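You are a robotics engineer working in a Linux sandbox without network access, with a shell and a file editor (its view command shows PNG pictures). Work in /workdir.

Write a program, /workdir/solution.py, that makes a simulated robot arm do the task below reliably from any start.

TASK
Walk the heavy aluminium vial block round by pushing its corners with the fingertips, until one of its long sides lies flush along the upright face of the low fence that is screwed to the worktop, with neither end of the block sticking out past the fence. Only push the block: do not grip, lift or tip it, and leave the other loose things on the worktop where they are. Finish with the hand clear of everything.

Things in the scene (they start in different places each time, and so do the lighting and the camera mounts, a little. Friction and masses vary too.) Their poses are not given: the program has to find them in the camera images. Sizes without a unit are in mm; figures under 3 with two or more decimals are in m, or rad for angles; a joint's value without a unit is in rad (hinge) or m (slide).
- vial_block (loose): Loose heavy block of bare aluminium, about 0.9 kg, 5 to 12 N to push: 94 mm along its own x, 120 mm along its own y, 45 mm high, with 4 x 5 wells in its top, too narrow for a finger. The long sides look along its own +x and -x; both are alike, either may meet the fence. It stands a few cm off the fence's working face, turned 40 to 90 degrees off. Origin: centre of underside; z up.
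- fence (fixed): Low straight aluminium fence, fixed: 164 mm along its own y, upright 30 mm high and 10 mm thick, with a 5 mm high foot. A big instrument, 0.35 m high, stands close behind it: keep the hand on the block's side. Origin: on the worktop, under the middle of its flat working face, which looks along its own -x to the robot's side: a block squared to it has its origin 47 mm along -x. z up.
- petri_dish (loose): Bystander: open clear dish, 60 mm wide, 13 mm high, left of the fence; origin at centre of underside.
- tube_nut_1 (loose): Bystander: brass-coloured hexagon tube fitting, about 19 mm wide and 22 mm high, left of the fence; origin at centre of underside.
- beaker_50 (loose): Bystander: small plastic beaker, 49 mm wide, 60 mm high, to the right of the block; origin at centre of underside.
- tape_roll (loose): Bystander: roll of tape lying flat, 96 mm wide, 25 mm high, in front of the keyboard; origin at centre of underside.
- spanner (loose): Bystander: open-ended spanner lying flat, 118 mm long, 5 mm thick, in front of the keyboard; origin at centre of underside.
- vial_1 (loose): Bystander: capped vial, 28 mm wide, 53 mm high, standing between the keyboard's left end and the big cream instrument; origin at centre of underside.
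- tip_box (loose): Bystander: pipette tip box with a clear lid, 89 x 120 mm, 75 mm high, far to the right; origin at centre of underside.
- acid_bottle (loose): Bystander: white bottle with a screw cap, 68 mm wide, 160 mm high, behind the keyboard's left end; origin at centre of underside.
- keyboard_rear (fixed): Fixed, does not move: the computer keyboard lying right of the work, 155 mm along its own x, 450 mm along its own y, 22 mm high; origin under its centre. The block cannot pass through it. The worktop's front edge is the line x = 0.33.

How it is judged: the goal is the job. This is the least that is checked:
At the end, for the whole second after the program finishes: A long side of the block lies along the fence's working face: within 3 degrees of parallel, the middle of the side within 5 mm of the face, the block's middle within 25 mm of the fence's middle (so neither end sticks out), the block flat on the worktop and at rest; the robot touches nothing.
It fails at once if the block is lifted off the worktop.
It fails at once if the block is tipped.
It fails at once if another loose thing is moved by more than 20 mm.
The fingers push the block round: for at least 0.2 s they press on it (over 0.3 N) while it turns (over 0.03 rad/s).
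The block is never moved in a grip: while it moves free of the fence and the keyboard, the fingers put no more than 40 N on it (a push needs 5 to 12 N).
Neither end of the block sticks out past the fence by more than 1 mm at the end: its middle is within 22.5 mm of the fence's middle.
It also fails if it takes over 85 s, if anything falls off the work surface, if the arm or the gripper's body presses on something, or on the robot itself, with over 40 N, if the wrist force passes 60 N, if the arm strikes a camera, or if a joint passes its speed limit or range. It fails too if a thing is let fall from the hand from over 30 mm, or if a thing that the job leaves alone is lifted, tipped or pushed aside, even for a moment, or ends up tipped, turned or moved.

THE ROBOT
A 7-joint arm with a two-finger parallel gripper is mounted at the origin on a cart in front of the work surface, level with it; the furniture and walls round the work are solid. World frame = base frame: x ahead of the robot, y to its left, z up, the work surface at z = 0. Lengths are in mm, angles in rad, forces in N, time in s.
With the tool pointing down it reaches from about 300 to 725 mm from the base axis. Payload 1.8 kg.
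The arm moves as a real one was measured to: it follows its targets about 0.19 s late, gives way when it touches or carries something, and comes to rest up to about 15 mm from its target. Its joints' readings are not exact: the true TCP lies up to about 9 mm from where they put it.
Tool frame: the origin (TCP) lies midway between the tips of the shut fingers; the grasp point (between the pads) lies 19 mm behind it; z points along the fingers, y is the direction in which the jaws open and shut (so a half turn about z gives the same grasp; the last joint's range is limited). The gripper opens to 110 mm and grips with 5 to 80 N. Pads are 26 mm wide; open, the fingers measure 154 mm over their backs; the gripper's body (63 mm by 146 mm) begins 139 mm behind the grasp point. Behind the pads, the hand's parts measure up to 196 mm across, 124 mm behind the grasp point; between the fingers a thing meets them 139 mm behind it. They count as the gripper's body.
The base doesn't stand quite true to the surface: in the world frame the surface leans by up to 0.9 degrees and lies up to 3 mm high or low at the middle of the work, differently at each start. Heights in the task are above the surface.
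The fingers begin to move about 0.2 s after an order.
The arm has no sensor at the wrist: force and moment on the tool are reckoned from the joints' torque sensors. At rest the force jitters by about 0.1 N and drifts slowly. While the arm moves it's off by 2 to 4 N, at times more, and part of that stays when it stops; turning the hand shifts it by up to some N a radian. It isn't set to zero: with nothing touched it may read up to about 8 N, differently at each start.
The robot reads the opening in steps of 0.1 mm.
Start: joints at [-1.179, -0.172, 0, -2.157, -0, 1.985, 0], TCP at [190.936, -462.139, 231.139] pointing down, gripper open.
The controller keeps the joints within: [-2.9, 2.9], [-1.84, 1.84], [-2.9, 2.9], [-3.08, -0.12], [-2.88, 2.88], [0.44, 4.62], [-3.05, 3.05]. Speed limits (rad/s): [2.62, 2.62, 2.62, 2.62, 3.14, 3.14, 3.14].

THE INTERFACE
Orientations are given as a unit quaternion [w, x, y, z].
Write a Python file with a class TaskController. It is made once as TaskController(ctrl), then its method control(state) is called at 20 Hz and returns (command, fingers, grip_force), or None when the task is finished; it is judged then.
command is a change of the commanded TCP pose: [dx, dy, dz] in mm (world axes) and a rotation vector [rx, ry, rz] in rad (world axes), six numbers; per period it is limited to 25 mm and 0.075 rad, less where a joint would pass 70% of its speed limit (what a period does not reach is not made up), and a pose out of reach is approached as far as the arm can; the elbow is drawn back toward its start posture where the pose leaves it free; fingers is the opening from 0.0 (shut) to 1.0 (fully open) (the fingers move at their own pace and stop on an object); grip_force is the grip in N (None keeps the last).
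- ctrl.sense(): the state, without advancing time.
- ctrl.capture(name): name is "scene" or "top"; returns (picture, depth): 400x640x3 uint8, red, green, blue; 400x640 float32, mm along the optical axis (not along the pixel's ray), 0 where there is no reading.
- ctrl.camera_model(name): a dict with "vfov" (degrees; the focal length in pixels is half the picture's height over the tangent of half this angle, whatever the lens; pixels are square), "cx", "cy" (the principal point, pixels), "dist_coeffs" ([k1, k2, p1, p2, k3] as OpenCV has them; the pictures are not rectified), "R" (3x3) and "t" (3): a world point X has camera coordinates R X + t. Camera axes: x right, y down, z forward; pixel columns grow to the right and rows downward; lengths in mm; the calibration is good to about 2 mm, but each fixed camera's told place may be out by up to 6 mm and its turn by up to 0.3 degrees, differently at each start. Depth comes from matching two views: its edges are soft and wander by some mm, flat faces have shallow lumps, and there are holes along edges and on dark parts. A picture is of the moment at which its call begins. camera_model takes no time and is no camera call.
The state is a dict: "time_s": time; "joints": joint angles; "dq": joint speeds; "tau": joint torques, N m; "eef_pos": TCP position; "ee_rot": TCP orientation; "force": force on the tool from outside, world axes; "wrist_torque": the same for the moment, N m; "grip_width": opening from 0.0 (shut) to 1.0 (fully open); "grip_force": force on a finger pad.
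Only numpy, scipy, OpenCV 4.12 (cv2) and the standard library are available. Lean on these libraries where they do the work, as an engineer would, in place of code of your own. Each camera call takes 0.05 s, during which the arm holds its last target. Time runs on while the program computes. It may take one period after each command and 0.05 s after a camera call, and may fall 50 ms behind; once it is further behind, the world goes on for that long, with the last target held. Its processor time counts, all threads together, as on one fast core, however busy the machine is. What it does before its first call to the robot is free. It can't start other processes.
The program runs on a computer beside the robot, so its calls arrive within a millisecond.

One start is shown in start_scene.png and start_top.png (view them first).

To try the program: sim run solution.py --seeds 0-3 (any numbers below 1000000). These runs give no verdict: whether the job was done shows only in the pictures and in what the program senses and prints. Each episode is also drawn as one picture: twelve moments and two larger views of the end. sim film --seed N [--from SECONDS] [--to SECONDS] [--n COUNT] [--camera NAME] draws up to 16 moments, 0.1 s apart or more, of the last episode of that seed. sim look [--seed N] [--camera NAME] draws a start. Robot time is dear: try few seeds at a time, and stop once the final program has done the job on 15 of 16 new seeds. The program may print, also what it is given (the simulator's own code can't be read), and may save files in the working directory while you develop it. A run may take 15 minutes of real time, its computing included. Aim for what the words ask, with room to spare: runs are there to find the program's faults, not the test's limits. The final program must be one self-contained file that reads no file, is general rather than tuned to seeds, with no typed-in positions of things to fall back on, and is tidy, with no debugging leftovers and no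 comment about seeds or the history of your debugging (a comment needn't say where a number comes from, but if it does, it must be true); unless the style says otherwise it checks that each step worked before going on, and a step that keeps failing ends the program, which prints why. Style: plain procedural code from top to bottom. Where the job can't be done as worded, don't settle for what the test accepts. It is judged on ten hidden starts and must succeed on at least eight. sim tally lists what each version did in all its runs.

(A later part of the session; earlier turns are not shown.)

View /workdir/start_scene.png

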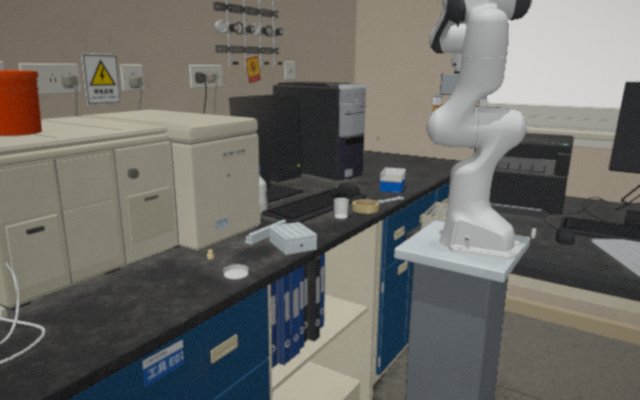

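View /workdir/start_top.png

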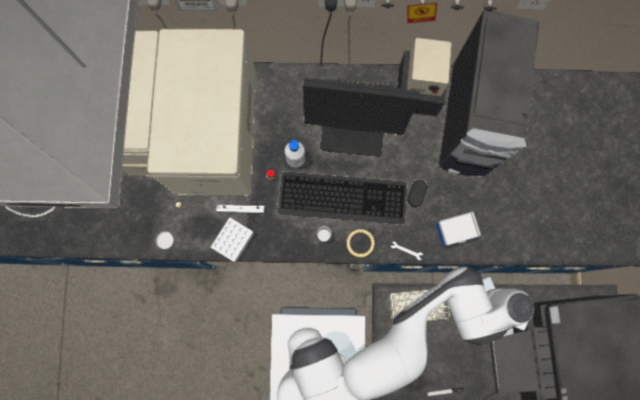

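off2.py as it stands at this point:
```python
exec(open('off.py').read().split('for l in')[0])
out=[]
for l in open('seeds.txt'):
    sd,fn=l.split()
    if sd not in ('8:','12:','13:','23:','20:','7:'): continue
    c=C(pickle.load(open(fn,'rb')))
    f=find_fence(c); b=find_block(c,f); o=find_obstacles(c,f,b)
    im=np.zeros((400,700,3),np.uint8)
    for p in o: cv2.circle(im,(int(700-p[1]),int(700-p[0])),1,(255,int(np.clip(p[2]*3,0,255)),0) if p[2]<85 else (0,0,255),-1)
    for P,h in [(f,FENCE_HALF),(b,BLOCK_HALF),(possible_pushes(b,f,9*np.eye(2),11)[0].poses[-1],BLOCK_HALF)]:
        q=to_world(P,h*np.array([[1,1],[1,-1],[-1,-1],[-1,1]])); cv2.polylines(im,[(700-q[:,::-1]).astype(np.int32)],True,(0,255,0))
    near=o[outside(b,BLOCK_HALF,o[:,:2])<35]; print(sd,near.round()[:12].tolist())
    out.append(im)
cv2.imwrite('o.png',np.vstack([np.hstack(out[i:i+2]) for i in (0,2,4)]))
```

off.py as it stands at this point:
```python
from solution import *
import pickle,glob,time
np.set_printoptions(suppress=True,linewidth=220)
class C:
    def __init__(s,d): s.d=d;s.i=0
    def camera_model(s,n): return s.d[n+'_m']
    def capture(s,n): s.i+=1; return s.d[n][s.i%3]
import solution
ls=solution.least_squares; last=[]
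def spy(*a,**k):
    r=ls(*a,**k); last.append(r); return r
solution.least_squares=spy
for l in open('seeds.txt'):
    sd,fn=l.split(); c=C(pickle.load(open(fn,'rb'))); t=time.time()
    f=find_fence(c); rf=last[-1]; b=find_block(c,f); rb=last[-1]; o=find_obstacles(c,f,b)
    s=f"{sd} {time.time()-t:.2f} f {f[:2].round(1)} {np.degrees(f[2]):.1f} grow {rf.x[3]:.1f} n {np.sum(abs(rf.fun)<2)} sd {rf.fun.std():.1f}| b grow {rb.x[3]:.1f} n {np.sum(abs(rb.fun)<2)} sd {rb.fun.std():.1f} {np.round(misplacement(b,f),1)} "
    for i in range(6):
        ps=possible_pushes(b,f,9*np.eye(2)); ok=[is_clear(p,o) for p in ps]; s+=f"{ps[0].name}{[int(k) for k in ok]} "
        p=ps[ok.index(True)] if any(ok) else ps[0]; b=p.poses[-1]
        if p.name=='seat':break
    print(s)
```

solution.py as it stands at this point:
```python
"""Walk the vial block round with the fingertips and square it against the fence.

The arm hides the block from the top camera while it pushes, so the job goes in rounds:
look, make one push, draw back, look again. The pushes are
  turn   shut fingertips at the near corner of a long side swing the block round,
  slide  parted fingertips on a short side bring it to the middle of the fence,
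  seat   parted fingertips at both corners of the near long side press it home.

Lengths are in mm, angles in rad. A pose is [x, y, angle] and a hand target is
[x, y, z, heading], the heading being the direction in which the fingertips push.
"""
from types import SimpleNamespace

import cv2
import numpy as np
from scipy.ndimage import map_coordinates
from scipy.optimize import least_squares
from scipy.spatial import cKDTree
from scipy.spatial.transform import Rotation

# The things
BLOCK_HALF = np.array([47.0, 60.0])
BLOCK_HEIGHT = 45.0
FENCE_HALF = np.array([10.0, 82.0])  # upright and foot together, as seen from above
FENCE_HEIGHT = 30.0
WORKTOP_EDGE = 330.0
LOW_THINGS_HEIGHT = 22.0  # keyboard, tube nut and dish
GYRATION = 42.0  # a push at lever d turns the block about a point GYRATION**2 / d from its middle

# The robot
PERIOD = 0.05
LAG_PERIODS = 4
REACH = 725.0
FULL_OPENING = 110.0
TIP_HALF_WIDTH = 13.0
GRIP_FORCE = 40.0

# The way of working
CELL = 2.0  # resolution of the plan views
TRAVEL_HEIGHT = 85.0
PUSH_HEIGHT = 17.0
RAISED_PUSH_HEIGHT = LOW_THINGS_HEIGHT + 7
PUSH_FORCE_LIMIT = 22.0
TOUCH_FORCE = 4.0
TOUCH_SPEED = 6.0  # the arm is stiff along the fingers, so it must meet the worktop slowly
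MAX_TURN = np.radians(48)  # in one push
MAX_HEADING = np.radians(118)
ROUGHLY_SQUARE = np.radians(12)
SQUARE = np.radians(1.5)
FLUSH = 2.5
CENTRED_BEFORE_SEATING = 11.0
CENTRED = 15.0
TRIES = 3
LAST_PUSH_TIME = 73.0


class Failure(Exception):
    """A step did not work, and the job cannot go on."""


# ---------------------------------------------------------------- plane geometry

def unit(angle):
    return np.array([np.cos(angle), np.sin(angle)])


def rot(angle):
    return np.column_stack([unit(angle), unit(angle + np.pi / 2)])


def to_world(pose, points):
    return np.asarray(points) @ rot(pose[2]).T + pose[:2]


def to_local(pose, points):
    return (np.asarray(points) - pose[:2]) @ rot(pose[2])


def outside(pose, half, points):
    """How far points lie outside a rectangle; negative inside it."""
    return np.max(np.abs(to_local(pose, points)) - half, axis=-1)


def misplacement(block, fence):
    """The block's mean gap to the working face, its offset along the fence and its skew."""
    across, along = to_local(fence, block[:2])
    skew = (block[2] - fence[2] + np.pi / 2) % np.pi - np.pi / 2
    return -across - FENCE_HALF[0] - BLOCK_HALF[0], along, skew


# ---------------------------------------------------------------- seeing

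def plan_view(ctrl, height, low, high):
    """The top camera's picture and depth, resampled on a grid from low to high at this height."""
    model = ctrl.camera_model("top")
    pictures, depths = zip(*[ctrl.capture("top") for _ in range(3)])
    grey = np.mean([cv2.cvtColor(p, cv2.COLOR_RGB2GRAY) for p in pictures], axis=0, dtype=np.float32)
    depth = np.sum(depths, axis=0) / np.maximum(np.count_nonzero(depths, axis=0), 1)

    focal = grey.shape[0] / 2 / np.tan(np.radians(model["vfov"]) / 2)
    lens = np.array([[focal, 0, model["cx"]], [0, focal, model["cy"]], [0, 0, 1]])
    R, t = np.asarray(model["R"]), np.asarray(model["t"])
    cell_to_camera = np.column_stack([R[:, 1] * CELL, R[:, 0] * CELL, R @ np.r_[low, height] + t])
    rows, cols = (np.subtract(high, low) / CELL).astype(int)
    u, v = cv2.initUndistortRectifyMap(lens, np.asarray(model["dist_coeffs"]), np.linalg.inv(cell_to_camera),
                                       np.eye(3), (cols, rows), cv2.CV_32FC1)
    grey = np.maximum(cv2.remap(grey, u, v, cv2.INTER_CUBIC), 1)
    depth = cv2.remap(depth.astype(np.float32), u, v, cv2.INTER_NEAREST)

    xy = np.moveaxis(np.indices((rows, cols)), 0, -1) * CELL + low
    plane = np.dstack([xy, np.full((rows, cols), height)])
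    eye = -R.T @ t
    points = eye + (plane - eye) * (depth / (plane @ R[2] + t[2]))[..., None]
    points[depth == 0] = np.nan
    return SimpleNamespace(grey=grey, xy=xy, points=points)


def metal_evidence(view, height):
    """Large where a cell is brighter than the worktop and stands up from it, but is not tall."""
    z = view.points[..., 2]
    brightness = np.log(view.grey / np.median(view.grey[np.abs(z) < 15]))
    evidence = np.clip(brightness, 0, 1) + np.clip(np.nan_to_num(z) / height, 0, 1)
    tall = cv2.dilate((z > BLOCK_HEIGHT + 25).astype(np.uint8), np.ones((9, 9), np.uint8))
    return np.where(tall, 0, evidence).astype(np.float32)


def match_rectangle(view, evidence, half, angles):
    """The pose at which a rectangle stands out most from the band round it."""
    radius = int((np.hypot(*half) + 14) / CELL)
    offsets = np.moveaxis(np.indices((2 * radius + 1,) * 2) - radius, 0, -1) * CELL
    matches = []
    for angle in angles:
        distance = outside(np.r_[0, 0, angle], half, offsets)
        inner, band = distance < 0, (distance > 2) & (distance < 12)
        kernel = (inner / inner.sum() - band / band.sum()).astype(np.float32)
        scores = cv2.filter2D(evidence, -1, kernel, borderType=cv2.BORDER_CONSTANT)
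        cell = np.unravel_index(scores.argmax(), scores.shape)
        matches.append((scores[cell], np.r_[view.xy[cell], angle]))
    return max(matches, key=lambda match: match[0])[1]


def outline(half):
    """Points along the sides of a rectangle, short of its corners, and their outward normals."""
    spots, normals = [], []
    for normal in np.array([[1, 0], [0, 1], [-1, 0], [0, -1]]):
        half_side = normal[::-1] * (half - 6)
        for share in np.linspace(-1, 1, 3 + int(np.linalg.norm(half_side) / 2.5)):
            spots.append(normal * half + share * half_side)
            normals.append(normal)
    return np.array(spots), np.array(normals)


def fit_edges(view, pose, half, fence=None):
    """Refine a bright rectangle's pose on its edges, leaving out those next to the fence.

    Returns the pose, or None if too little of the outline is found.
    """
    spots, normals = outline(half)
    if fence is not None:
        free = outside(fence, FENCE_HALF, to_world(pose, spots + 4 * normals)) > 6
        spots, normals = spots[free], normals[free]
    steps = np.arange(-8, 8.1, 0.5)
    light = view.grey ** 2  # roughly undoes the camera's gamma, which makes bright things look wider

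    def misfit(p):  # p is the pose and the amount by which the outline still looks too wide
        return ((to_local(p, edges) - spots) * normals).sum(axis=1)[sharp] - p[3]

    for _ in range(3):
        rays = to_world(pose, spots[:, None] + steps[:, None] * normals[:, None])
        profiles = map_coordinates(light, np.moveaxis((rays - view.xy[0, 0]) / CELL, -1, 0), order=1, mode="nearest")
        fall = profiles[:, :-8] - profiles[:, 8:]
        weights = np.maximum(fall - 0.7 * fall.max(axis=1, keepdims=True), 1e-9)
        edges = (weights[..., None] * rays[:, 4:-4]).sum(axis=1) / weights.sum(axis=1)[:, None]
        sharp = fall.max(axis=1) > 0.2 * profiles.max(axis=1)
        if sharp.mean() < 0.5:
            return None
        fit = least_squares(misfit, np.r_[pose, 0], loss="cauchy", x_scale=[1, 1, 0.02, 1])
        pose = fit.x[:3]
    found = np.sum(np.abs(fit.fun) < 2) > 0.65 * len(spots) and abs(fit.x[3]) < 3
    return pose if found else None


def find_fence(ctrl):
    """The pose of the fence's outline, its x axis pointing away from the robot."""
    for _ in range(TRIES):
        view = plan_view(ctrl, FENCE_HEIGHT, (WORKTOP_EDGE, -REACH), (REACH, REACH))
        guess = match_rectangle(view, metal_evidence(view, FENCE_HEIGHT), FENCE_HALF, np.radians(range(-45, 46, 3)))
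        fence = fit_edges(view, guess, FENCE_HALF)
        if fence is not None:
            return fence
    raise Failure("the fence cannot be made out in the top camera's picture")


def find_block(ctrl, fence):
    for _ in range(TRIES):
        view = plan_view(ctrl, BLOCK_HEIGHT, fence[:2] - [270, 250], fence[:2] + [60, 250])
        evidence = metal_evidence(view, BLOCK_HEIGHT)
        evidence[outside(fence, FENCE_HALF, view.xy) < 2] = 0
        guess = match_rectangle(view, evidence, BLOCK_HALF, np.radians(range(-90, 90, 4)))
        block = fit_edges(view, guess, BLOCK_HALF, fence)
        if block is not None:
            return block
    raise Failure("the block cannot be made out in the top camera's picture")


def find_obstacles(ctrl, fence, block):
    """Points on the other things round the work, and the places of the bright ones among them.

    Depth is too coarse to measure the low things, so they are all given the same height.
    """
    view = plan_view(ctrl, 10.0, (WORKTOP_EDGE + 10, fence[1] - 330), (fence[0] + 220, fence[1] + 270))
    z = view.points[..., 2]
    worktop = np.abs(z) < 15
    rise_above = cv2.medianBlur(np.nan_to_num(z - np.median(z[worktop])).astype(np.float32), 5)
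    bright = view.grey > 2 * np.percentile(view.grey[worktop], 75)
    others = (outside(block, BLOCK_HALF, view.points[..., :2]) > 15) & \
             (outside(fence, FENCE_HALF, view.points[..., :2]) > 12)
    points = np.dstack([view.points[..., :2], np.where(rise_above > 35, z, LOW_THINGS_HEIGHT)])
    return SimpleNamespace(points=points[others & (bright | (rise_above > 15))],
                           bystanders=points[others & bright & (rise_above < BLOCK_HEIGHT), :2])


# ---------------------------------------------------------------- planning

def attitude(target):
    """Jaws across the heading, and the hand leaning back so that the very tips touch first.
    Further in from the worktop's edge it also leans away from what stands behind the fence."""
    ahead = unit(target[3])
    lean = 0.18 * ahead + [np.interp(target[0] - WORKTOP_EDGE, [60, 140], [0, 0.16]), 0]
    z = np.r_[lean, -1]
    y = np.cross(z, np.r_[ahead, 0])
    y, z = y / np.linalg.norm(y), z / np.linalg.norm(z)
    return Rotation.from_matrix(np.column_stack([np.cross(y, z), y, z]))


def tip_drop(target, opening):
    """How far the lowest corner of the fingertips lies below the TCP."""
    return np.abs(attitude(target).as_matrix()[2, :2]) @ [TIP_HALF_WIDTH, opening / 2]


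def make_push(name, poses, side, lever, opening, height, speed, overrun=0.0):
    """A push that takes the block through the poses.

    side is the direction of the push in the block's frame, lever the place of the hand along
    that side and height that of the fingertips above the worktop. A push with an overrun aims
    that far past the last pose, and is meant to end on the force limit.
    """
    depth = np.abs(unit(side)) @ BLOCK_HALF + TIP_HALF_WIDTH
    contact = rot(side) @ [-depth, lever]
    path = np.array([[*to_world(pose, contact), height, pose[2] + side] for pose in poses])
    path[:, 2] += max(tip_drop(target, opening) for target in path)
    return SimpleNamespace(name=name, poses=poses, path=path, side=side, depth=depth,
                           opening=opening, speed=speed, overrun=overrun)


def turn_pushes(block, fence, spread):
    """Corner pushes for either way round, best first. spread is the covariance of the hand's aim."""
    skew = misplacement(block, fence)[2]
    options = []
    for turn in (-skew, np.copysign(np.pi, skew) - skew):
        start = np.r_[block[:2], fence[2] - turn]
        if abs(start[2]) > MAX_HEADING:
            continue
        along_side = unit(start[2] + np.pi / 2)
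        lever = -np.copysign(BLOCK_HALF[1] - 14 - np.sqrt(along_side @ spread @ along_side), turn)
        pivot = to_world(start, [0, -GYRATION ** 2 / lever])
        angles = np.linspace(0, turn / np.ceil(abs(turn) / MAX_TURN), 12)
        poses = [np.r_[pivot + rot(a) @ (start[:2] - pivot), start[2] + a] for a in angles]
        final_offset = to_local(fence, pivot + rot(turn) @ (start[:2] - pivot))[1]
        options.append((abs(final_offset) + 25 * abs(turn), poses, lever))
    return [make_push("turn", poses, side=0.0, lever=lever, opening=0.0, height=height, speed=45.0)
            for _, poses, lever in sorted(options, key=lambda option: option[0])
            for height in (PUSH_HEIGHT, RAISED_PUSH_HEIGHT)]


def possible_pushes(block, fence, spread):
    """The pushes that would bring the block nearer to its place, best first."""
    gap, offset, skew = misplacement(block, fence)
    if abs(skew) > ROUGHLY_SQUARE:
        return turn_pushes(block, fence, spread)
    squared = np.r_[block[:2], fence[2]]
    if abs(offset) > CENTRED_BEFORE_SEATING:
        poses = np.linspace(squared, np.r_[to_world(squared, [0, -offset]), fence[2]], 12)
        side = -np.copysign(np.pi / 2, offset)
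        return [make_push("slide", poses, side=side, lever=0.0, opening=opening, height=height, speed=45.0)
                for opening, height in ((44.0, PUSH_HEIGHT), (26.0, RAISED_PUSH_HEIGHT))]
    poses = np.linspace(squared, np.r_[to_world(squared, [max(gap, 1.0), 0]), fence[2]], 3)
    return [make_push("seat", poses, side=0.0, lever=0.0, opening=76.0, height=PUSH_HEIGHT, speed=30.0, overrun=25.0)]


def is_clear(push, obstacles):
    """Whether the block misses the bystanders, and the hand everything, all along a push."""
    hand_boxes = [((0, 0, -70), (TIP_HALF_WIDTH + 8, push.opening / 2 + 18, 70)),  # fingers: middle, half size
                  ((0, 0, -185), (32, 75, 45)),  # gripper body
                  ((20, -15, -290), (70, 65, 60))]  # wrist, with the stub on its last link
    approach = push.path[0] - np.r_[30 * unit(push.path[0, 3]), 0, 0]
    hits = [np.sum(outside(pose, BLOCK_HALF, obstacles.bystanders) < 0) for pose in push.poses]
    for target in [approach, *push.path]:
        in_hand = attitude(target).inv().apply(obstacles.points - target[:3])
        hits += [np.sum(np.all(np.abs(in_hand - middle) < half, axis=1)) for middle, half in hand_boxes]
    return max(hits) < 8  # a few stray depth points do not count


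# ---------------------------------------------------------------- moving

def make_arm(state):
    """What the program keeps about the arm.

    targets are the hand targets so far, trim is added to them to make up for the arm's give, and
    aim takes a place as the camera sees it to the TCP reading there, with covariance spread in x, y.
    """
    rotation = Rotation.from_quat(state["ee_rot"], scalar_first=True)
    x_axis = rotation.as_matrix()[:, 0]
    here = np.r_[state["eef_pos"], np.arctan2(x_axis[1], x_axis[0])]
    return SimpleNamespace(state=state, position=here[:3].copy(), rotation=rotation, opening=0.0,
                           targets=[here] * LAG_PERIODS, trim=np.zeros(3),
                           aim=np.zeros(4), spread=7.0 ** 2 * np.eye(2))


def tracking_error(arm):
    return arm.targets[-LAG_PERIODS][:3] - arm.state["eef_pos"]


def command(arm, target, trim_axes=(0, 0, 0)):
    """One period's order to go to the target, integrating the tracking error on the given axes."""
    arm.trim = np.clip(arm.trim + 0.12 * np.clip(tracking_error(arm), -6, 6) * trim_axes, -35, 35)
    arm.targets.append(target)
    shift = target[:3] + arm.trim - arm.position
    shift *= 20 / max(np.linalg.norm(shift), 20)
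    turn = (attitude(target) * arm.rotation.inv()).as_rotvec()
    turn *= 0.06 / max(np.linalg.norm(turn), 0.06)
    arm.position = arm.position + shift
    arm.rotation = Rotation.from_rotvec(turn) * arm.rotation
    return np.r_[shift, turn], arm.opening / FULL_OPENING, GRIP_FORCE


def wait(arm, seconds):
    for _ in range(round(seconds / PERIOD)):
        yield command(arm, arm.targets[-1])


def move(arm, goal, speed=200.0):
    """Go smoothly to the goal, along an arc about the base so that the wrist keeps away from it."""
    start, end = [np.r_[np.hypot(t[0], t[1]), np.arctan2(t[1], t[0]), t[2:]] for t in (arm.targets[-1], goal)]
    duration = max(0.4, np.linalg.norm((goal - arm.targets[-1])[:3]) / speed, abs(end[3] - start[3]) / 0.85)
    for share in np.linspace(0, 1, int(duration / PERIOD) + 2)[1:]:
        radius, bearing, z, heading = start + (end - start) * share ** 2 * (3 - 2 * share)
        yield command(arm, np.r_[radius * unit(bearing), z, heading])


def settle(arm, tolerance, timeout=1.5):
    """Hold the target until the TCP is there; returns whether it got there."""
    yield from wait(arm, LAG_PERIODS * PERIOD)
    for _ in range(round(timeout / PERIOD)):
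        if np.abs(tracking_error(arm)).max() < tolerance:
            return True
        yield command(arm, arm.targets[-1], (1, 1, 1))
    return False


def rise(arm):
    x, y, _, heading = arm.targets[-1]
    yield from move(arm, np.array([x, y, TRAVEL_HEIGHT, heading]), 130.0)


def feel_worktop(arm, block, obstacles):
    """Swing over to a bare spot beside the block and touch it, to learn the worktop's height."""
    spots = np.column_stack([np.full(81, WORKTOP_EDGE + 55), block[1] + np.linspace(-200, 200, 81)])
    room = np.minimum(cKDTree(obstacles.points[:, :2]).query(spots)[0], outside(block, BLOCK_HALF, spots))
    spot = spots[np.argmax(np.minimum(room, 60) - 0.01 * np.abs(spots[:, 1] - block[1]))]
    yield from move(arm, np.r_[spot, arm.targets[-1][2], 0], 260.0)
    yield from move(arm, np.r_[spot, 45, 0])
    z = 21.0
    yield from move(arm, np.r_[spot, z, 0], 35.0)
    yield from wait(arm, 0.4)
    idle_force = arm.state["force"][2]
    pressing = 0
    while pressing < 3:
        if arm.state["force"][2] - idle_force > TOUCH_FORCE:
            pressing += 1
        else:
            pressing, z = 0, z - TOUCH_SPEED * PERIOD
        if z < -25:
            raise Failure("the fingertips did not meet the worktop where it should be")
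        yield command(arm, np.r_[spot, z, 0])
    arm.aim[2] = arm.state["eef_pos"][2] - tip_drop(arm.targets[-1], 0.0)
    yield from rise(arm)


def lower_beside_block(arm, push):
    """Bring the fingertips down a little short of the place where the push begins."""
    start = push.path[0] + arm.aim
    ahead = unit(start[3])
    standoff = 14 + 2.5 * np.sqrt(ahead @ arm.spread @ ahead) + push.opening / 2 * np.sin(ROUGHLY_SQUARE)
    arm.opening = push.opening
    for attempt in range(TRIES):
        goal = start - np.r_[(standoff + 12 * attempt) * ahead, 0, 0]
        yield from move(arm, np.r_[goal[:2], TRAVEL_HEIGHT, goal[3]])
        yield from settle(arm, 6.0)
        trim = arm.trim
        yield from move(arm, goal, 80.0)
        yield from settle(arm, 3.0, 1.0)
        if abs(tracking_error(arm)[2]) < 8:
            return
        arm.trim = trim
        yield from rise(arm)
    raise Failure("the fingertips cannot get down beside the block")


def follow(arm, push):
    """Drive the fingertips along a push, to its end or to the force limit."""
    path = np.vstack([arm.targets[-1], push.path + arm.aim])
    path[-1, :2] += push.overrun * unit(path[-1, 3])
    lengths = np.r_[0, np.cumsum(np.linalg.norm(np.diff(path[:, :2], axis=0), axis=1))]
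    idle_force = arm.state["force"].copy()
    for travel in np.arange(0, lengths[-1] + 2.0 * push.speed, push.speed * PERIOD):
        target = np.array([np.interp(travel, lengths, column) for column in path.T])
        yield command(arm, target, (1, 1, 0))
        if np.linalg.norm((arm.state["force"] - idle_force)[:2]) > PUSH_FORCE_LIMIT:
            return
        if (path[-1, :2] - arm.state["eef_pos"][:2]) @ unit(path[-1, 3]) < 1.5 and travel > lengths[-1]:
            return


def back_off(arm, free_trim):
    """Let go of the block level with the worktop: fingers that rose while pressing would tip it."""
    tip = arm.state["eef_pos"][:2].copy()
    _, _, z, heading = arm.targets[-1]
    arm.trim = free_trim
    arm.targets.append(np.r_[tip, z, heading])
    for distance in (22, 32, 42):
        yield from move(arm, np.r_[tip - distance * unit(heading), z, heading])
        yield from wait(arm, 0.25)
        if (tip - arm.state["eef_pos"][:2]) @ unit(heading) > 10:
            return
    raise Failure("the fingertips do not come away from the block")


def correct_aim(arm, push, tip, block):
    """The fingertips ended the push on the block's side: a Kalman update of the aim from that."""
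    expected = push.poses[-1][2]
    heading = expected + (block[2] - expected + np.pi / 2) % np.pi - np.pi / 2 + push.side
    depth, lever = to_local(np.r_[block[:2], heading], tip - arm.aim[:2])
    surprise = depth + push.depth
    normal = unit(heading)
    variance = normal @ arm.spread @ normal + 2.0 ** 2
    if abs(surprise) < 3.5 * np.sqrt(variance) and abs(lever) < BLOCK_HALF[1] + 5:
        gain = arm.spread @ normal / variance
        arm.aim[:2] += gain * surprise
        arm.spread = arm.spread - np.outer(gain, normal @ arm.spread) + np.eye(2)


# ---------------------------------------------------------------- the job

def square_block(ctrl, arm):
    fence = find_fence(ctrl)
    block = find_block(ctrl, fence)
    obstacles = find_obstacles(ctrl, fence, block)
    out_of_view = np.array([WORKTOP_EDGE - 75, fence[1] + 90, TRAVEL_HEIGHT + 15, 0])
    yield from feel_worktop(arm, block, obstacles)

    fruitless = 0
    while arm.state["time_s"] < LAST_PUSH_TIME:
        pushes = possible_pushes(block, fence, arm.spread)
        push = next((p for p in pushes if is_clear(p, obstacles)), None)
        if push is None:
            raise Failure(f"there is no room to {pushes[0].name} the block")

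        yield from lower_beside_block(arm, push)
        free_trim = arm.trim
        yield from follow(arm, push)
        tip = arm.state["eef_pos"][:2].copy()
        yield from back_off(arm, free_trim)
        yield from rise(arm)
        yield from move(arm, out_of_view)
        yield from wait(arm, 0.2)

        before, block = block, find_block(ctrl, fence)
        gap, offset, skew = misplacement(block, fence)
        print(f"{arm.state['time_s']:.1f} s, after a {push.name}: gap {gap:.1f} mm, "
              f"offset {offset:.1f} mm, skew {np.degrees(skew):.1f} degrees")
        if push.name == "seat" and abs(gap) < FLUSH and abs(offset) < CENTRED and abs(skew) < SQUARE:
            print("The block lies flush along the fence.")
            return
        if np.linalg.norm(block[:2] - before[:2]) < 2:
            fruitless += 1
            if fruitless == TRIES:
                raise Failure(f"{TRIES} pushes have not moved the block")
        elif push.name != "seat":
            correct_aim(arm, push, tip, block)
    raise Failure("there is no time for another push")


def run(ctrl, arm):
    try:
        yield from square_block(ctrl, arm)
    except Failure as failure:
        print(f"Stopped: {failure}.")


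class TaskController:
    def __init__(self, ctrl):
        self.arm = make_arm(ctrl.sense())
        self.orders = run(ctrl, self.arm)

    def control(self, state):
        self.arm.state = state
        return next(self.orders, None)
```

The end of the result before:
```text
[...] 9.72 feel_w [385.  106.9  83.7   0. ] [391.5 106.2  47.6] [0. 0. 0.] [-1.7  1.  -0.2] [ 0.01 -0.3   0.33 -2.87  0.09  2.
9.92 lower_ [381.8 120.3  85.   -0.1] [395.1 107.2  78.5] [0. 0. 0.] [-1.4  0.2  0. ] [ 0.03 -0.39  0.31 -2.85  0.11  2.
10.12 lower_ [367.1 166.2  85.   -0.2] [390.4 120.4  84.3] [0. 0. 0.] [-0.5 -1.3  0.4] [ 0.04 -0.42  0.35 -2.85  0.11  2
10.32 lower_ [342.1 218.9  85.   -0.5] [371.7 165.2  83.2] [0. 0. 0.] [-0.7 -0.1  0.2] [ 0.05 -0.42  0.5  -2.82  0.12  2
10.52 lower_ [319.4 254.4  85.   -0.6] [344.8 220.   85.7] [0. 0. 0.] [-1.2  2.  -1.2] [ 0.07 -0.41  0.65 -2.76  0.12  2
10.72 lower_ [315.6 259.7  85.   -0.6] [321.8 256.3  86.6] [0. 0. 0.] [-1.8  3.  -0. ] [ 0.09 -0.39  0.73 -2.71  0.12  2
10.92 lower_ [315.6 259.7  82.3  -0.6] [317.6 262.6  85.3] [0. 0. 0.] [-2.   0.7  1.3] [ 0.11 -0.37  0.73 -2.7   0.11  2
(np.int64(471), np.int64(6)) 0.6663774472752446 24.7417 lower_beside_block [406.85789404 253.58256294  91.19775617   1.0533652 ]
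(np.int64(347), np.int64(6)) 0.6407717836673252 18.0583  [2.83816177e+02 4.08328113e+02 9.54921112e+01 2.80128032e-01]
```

```bash
cd /workdir; python3 - <<'E'
s=open('solution.py').read()
def rep(a,b):
    global s
    assert s.count(a)==1,(s.count(a),a); s=s.replace(a,b)
rep('''def to_world(pose''','''def capped(vector, length):
    return vector * length / max(np.linalg.norm(vector), length)


def to_world(pose''')
rep("0.12 * np.clip(tracking_error(arm), -6, 6) * trim_axes, -35, 35)","0.12 * capped(tracking_error(arm) * trim_axes, 6), -35, 35)")
rep('''    shift = target[:3] + arm.trim - arm.position
    shift *= 20 / max(np.linalg.norm(shift), 20)
    turn = (attitude(target) * arm.rotation.inv()).as_rotvec()
    turn *= 0.06 / max(np.linalg.norm(turn), 0.06)
''','''    shift = capped(target[:3] + arm.trim - arm.position, 20)
    turn = capped((attitude(target) * arm.rotation.inv()).as_rotvec(), 0.065)
''')
rep('''    duration = max(0.4, np.linalg.norm((goal - arm.targets[-1])[:3]) / speed, abs(end[3] - start[3]) / 0.85)
''','''    swing, twist = (end - start)[[1, 3]]
    duration = max(0.4, np.linalg.norm((goal - arm.targets[-1])[:3]) / speed, abs(twist) / 0.8, abs(twist - swing))
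''')
rep("(22, 32, 42)","(26, 36, 46)")
rep("LAST_PUSH_TIME = 73.0","LAST_PUSH_TIME = 72.0")
rep('''        if np.linalg.norm((arm.state["force"] - idle_force)[:2]) > PUSH_FORCE_LIMIT:
            return
        if (path[-1, :2] - arm.state["eef_pos"][:2]) @ unit(path[-1, 3]) < 1.5 and travel > lengths[-1]:
            return
''','''        force = np.linalg.norm((arm.state["force"] - idle_force)[:2])
        short_by = (path[-1, :2] - arm.state["eef_pos"][:2]) @ unit(path[-1, 3])
        if force > PUSH_FORCE_LIMIT or (travel > lengths[-1] and short_by < 1.5):
            return
''')
rep("PUSH_FORCE_LIMIT = 22.0","PUSH_FORCE_LIMIT = 20.0")
open('solution.py','w').write(s)
E
cat > off2.py <<'E'
exec(open('off.py').read().split('for l in')[0])
out=[]
for l in open('seeds.txt'):
    sd,fn=l.split()
    c=C(pickle.load(open(fn,'rb')))
    f=find_fence(c); b=find_block(c,f); o=find_obstacles(c,f,b)
    im=np.zeros((400,700,3),np.uint8)
    for p in o.points: cv2.circle(im,(int(650-p[1]),int(700-p[0])),1,(255,100,0) if p[2]<35 else (0,0,255),-1)
    for P,h in [(f,FENCE_HALF),(b,BLOCK_HALF)]:
        q=to_world(P,h*np.array([[1,1],[1,-1],[-1,-1],[-1,1]])); cv2.polylines(im,[([650,700]-q[:,::-1]).astype(np.int32)],True,(0,255,0),2)
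    out.append(cv2.resize(im,None,fx=.45,fy=.45,interpolation=cv2.INTER_AREA))
cv2.imwrite('o.png',np.vstack([np.hstack(out[i:i+5]) for i in range(0,30,5)]))
E
python3 off2.py
cat solution.py dbg_tail.py > dbg2.py; cat >> dbg2.py <<'E'
_pp=possible_pushes; SEATED=[0]
def possible_pushes(b,f,s):
    global CENTRED_BEFORE_SEATING
    CENTRED_BEFORE_SEATING=11 if SEATED[0] else 1000
    ps=_pp(b,f,s)
    if ps[0].name=='seat': SEATED[0]=1; return ps
    return ps[1::2]
E
sim run dbg2.py --seeds 13,25,33
```

View /workdir/o.png

```text
seed 13: ran (42.29 s, 0.64 s of it while the program computed)
  peaks (forces smoothed over 0.04 s; joint_speed as a share of its limit): {'wrist_N': 22.66, 'joint_speed': 0.35}
  printed:
       turn h 36->-5 T 2.5 Fmax 5.0 Fz -1.2..3.3 dz -1.8..3.2 trim [ 7.  2. -1.] aim [0.  0.  4.4]
    16.4 s, after a turn: gap 20.9 mm, offset 55.6 mm, skew 0.7 degrees
          vs plan [3.5 4.4] 0.7 tip [-60.3  35.8] daim [-3.7  0.3]
       seat h -5->-5 T 3.2 Fmax 20.8 Fz -1.3..9.1 dz -1.7..3.2 trim [30.  3.  0.] aim [-3.7  0.3  4.4]
    24.2 s, after a seat: gap 1.5 mm, offset 54.3 mm, skew -0.2 degrees
       slide h -95->-95 T 2.1 Fmax 3.4 Fz -3.1..0.9 dz -4.8..1.0 trim [ -4. -11.  -0.] aim [-3.7  0.3  4.4]
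    33.5 s, after a slide: gap 4.8 mm, offset -2.7 mm, skew -0.8 degrees
          vs plan [-3.5 -2.4] -0.8 tip [ 1.2 73.2] daim [0.2 2.5]
       seat h -5->-5 T 2.3 Fmax 20.2 Fz -1.2..6.9 dz -0.5..3.4 trim [20.  4.  1.] aim [-3.5  2.8  4.4]
    40.7 s, after a seat: gap 0.9 mm, offset -2.4 mm, skew 0.4 degrees
    The block lies flush along the fence.
       J [-1.18 -0.58 -0.17 -2.68 -0.35  1.99 -0.  ] [ 1.08  0.68  0.59 -1.48  0.24  2.8   2.64] data/log43199424.pkl
seed 25: ran (52.61 s, 0.66 s of it while the program computed)
  peaks (forces smoothed over 0.04 s; joint_speed as a share of its limit): {'wrist_N': 23.25, 'joint_speed': 0.57}
  printed:
       turn h -63->-33 T 2.1 Fmax 2.8 Fz -1.1..2.0 dz -6.2..1.6 trim [-0. -6. -1.] aim [0.  0.  3.2]
    19.2 s, after a turn: gap 45.3 mm, offset -35.4 mm, skew -30.2 degrees
          vs plan [-8.3  0.7] 0.6 tip [-59.5 -37.1] daim [ 5.2 -3.2]
       turn h -32->-2 T 1.8 Fmax 3.5 Fz -1.8..2.0 dz -5.1..1.7 trim [ 0. -4. -1.] aim [ 5.2 -3.2  3.2]
    27.1 s, after a turn: gap 26.3 mm, offset -43.3 mm, skew -1.9 degrees
          vs plan [-3.9 -1.6] -1.9 tip [-59.1 -45.4] daim [3.8 4.2]
       seat h -2->-2 T 3.5 Fmax 20.0 Fz -2.1..11.4 dz -4.9..3.2 trim [27.  4.  1.] aim [8.9 1.  3.2]
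    35.2 s, after a seat: gap 0.8 mm, offset -43.4 mm, skew -0.0 degrees
       slide h 88->88 T 1.8 Fmax 3.8 Fz -0.2..3.6 dz -0.2..2.5 trim [6. 6. 0.] aim [8.9 1.  3.2]
    44.1 s, after a slide: gap 1.1 mm, offset -1.8 mm, skew 0.3 degrees
          vs plan [-0.4 -1.8] 0.3 tip [ -0.4 -72.7] daim [0.4 1.7]
       seat h -2->-2 T 2.6 Fmax 19.2 Fz -2.1..9.6 dz -3.4..3.1 trim [21.  5.  0.] aim [9.3 2.7 3.2]
    51.1 s, after a seat: gap 0.8 mm, offset -2.0 mm, skew -0.1 degrees
    The block lies flush along the fence.
       J [-1.18 -0.47 -0.63 -2.92 -0.36  1.99 -1.64] [ 0.94  0.14  0.72 -2.16  0.31  2.79  2.12] data/log2021208.pkl
seed 33: ran (55.09 s, 0.74 s of it while the program computed)
  peaks (forces smoothed over 0.04 s; joint_speed as a share of its limit): {'wrist_N': 22.04, 'joint_speed': 0.55}
  printed:
       turn h 89->42 T 3.0 Fmax 5.3 Fz -1.8..2.1 dz -0.8..3.1 trim [7. 6. 0.] aim [0. 0. 2.]
    18.4 s, after a turn: gap 38.5 mm, offset 26.4 mm, skew 52.0 degrees
          vs plan [-2.7 -1.5] 4.8 tip [-59.6  44.5] daim [3.5 3.7]
       turn h 47->21 T 1.7 Fmax 5.5 Fz -1.4..1.0 dz 0.4..5.6 trim [4. 5. 1.] aim [3.5 3.7 2. ]
    24.7 s, after a turn: gap 22.7 mm, offset 40.5 mm, skew 26.7 degrees
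          vs plan [0.  1.2] 0.8 tip [-60.   39.7] daim [-0.2  0.1]
       turn h 22->-5 T 1.8 Fmax 3.6 Fz -1.2..2.3 dz -0.3..4.9 trim [7. 2. 1.] aim [3.3 3.8 2. ]
    31.0 s, after a turn: gap 4.9 mm, offset 48.3 mm, skew -0.1 degrees
          vs plan [-1.2  3.3] -0.1 tip [-59.8  41.5] daim [ 0.5 -0.5]
       seat h -5->-5 T 2.6 Fmax 20.1 Fz -1.3..9.0 dz -0.7..3.0 trim [25.  2.  0.] aim [3.7 3.3 2. ]
    38.0 s, after a seat: gap 0.6 mm, offset 48.0 mm, skew 0.0 degrees
       slide h -95->-95 T 1.9 Fmax 4.5 Fz -2.1..1.3 dz -4.4..-0.1 trim [ -3. -12.   0.] aim [3.7 3.3 2. ]
    46.7 s, after a slide: gap 3.7 mm, offset -2.2 mm, skew -0.8 degrees
          vs plan [-3.2 -2. ] -0.8 tip [ 1.3 73.5] daim [-0.2  1.4]
       seat h -5->-5 T 2.6 Fmax 20.1 Fz -1.4..8.4 dz -0.7..2.9 trim [24.  1.  0.] aim [3.5 4.8 2. ]
    53.5 s, after a seat: gap 0.3 mm, offset -2.4 mm, skew -0.1 degrees
    The block lies flush along the fence.
       J [-1.18 -0.63 -0.34 -2.79 -0.35  1.99 -1.32] [ 1.03  0.55  0.51 -1.7   0.28  2.86  2.64] data/log73712691.pkl
seed 13 drawn, picture: /workdir/pics/film_50_13.png
seed 25 drawn, picture: /workdir/pics/film_50_25.png
seed 33 drawn, picture: /workdir/pics/film_50_33.png
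3 run
```

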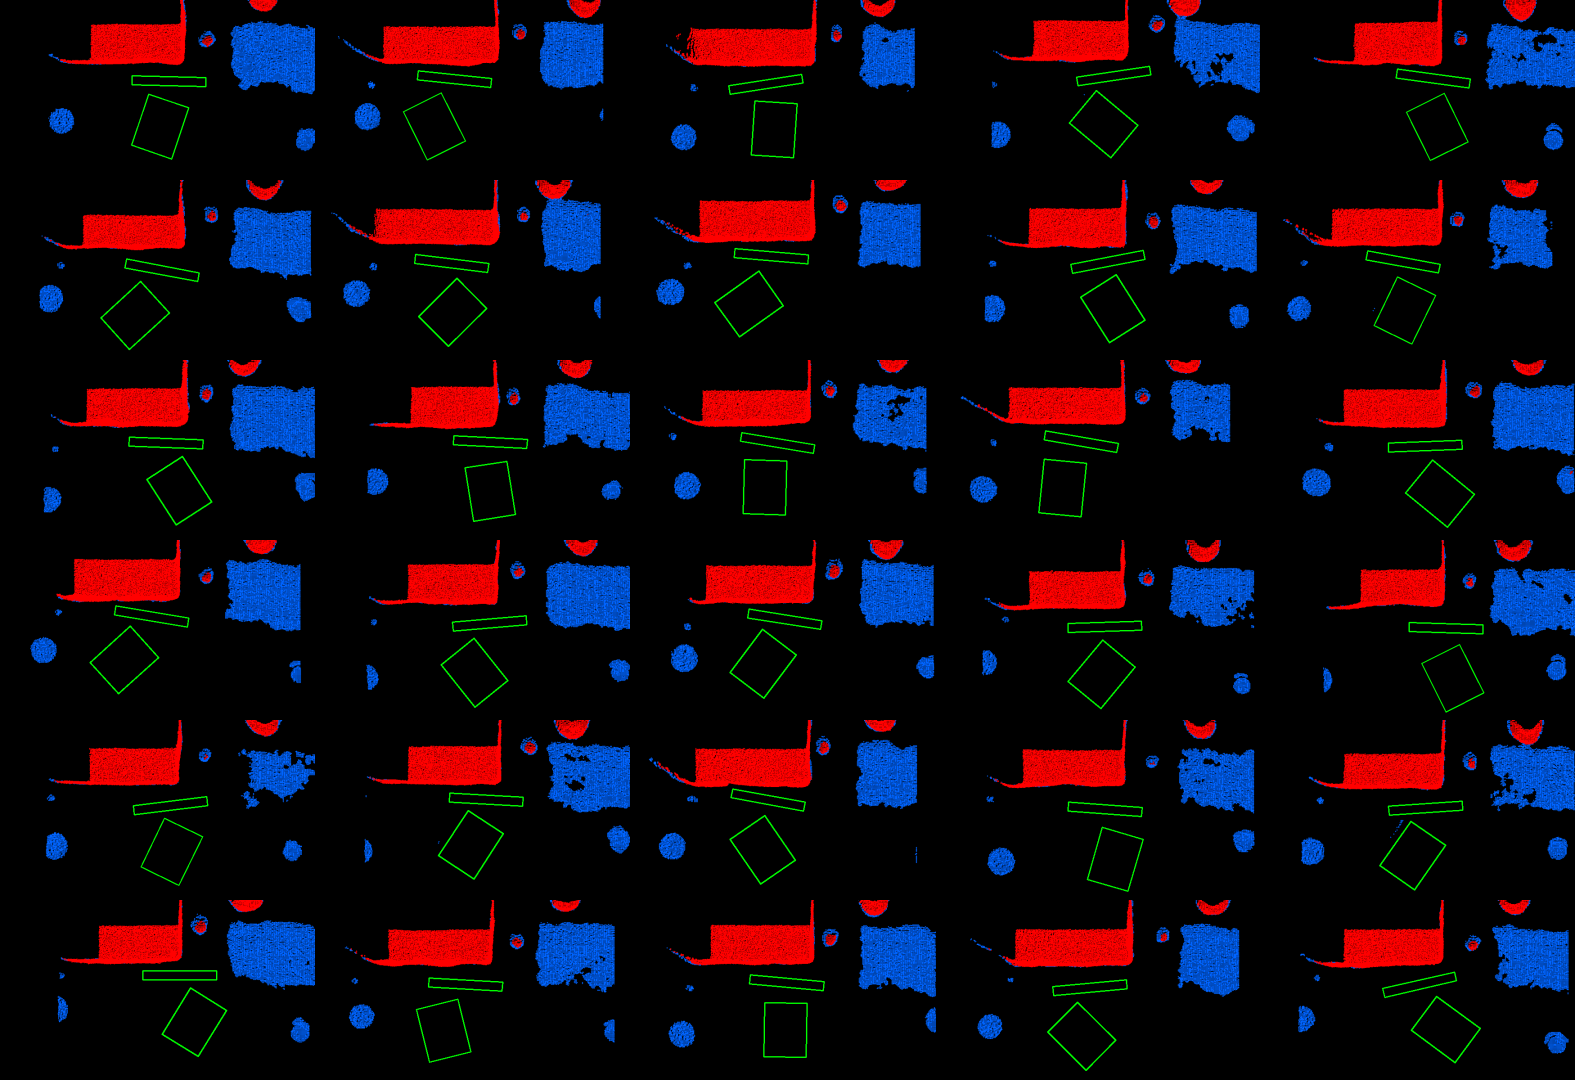

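```bash
cd /workdir; python3 - <<'E'
s=open('solution.py').read()
def rep(a,b):
    global s
    assert s.count(a)==1,(s.count(a),a); s=s.replace(a,b)
i=s.index("    rise_above = "); j=s.index("# ------",i)
s=s[:i]+'''    relief = cv2.medianBlur(np.nan_to_num(z - np.median(z[worktop])).astype(np.float32), 5)
    bright = view.grey > 2 * np.percentile(view.grey[worktop], 75)
    xy = view.points[..., :2]
    others = (outside(block, BLOCK_HALF, xy) > 24) & (outside(fence, FENCE_HALF, xy) > 16)
    points = np.dstack([xy, np.where(relief > 35, z, LOW_THINGS_HEIGHT)])
    return SimpleNamespace(points=points[others & (bright | (relief > 15))],
                           bystanders=xy[others & bright & (relief < BLOCK_HEIGHT)])


'''+s[j:]
rep('''    return [make_push("seat", poses, side=0.0, lever=0.0, opening=76.0, height=PUSH_HEIGHT, speed=30.0, overrun=25.0)]
''','''    return [make_push("seat", poses, side=0.0, lever=0.0, opening=76.0, height=height, speed=30.0, overrun=25.0)
            for height in (PUSH_HEIGHT, RAISED_PUSH_HEIGHT)]
''')
rep("RAISED_PUSH_HEIGHT = LOW_THINGS_HEIGHT + 7\n","RAISED_PUSH_HEIGHT = LOW_THINGS_HEIGHT + 7  # for when a low thing lies under the fingers' path\n")
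open('solution.py','w').write(s)
E
python3 off.py | grep -c "\[0"; awk 'length>120' solution.py; sim run solution.py --seeds 1000-1007
```

```text
0
seed 1000: ran (48.48 s, 0.58 s of it while the program computed)
  peaks (forces smoothed over 0.04 s; joint_speed as a share of its limit): {'wrist_N': 22.22, 'joint_speed': 0.6}
  printed:
    20.8 s, after a turn: gap 35.1 mm, offset -41.3 mm, skew -31.3 degrees
    29.0 s, after a turn: gap 10.2 mm, offset -52.9 mm, skew -1.1 degrees
    39.3 s, after a slide: gap 10.0 mm, offset 1.1 mm, skew -0.3 degrees
    47.0 s, after a seat: gap 1.1 mm, offset 0.9 mm, skew 0.2 degrees
    The block lies flush along the fence.
seed 1001: ran (33.55 s, 0.5 s of it while the program computed)
  peaks (forces smoothed over 0.04 s; joint_speed as a share of its limit): {'wrist_N': 22.82, 'joint_speed': 0.51}
  printed:
    18.0 s, after a turn: gap 41.3 mm, offset -9.8 mm, skew 31.9 degrees
    24.7 s, after a turn: gap 11.2 mm, offset -2.5 mm, skew 2.3 degrees
    32.0 s, after a seat: gap 0.4 mm, offset -5.1 mm, skew 0.2 degrees
    The block lies flush along the fence.
seed 1002: ran (42.05 s, 0.55 s of it while the program computed)
  peaks (forces smoothed over 0.04 s; joint_speed as a share of its limit): {'wrist_N': 22.8, 'joint_speed': 0.5}
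  printed:
    17.8 s, after a turn: gap 31.5 mm, offset 21.8 mm, skew 31.9 degrees
    24.3 s, after a turn: gap 5.6 mm, offset 33.4 mm, skew 2.8 degrees
    33.3 s, after a slide: gap 13.7 mm, offset -9.1 mm, skew -1.2 degrees
    40.5 s, after a seat: gap 1.7 mm, offset -8.8 mm, skew -0.3 degrees
    The block lies flush along the fence.
seed 1003: ran (45.24 s, 0.59 s of it while the program computed)
  peaks (forces smoothed over 0.04 s; joint_speed as a share of its limit): {'wrist_N': 21.38, 'joint_speed': 0.6}
  printed:
    19.1 s, after a turn: gap 32.8 mm, offset -5.1 mm, skew -41.7 degrees
    27.6 s, after a turn: gap 3.5 mm, offset -23.9 mm, skew -0.9 degrees
    36.6 s, after a slide: gap 3.8 mm, offset 5.3 mm, skew -0.2 degrees
    43.7 s, after a seat: gap 0.4 mm, offset 4.9 mm, skew 0.0 degrees
    The block lies flush along the fence.
seed 1004: ran (33.92 s, 0.47 s of it while the program computed)
  peaks (forces smoothed over 0.04 s; joint_speed as a share of its limit): {'wrist_N': 21.58, 'joint_speed': 0.5}
  printed:
    18.4 s, after a turn: gap 39.0 mm, offset -0.0 mm, skew -36.3 degrees
    25.1 s, after a turn: gap 18.1 mm, offset -10.2 mm, skew -1.8 degrees
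    32.4 s, after a seat: gap 0.6 mm, offset -11.5 mm, skew -0.0 degrees
    The block lies flush along the fence.
seed 1005: ran (38.03 s, 0.53 s of it while the program computed)
  peaks (forces smoothed over 0.04 s; joint_speed as a share of its limit): {'wrist_N': 22.79, 'joint_speed': 0.45}
  printed:
    19.0 s, after a turn: gap 35.0 mm, offset 12.6 mm, skew -40.6 degrees
    27.5 s, after a turn: gap 13.7 mm, offset -0.2 mm, skew -2.2 degrees
    36.5 s, after a seat: gap 0.2 mm, offset 0.3 mm, skew 0.0 degrees
    The block lies flush along the fence.
seed 1006: ran (43.98 s, 0.58 s of it while the program computed)
  peaks (forces smoothed over 0.04 s; joint_speed as a share of its limit): {'wrist_N': 22.77, 'joint_speed': 0.52}
  printed:
    18.9 s, after a turn: gap 29.6 mm, offset 14.9 mm, skew 42.7 degrees
    26.7 s, after a turn: gap 1.5 mm, offset 28.0 mm, skew 0.1 degrees
    35.3 s, after a slide: gap 4.9 mm, offset -4.1 mm, skew -1.1 degrees
    42.5 s, after a seat: gap 1.2 mm, offset -4.0 mm, skew 0.2 degrees
    The block lies flush along the fence.
seed 1007: ran (43.15 s, 0.6 s of it while the program computed)
  peaks (forces smoothed over 0.04 s; joint_speed as a share of its limit): {'wrist_N': 22.23, 'joint_speed': 0.5}
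  printed:
    18.4 s, after a turn: gap 34.5 mm, offset 51.3 mm, skew 37.0 degrees
    24.9 s, after a turn: gap 4.7 mm, offset 61.5 mm, skew 2.8 degrees
    34.0 s, after a slide: gap 12.9 mm, offset -4.7 mm, skew -1.4 degrees
    41.6 s, after a seat: gap 1.3 mm, offset -4.3 mm, skew 0.1 degrees
    The block lies flush along the fence.
seed 1000 drawn, picture: /workdir/pics/film_58_1000.png
seed 1001 drawn, picture: /workdir/pics/film_58_1001.png
seed 1002 drawn, picture: /workdir/pics/film_58_1002.png
seed 1003 drawn, picture: /workdir/pics/film_58_1003.png
seed 1004 drawn, picture: /workdir/pics/film_58_1004.png
seed 1005 drawn, picture: /workdir/pics/film_58_1005.png
seed 1006 drawn, picture: /workdir/pics/film_58_1006.png
seed 1007 drawn, picture: /workdir/pics/film_58_1007.png
8 run
```

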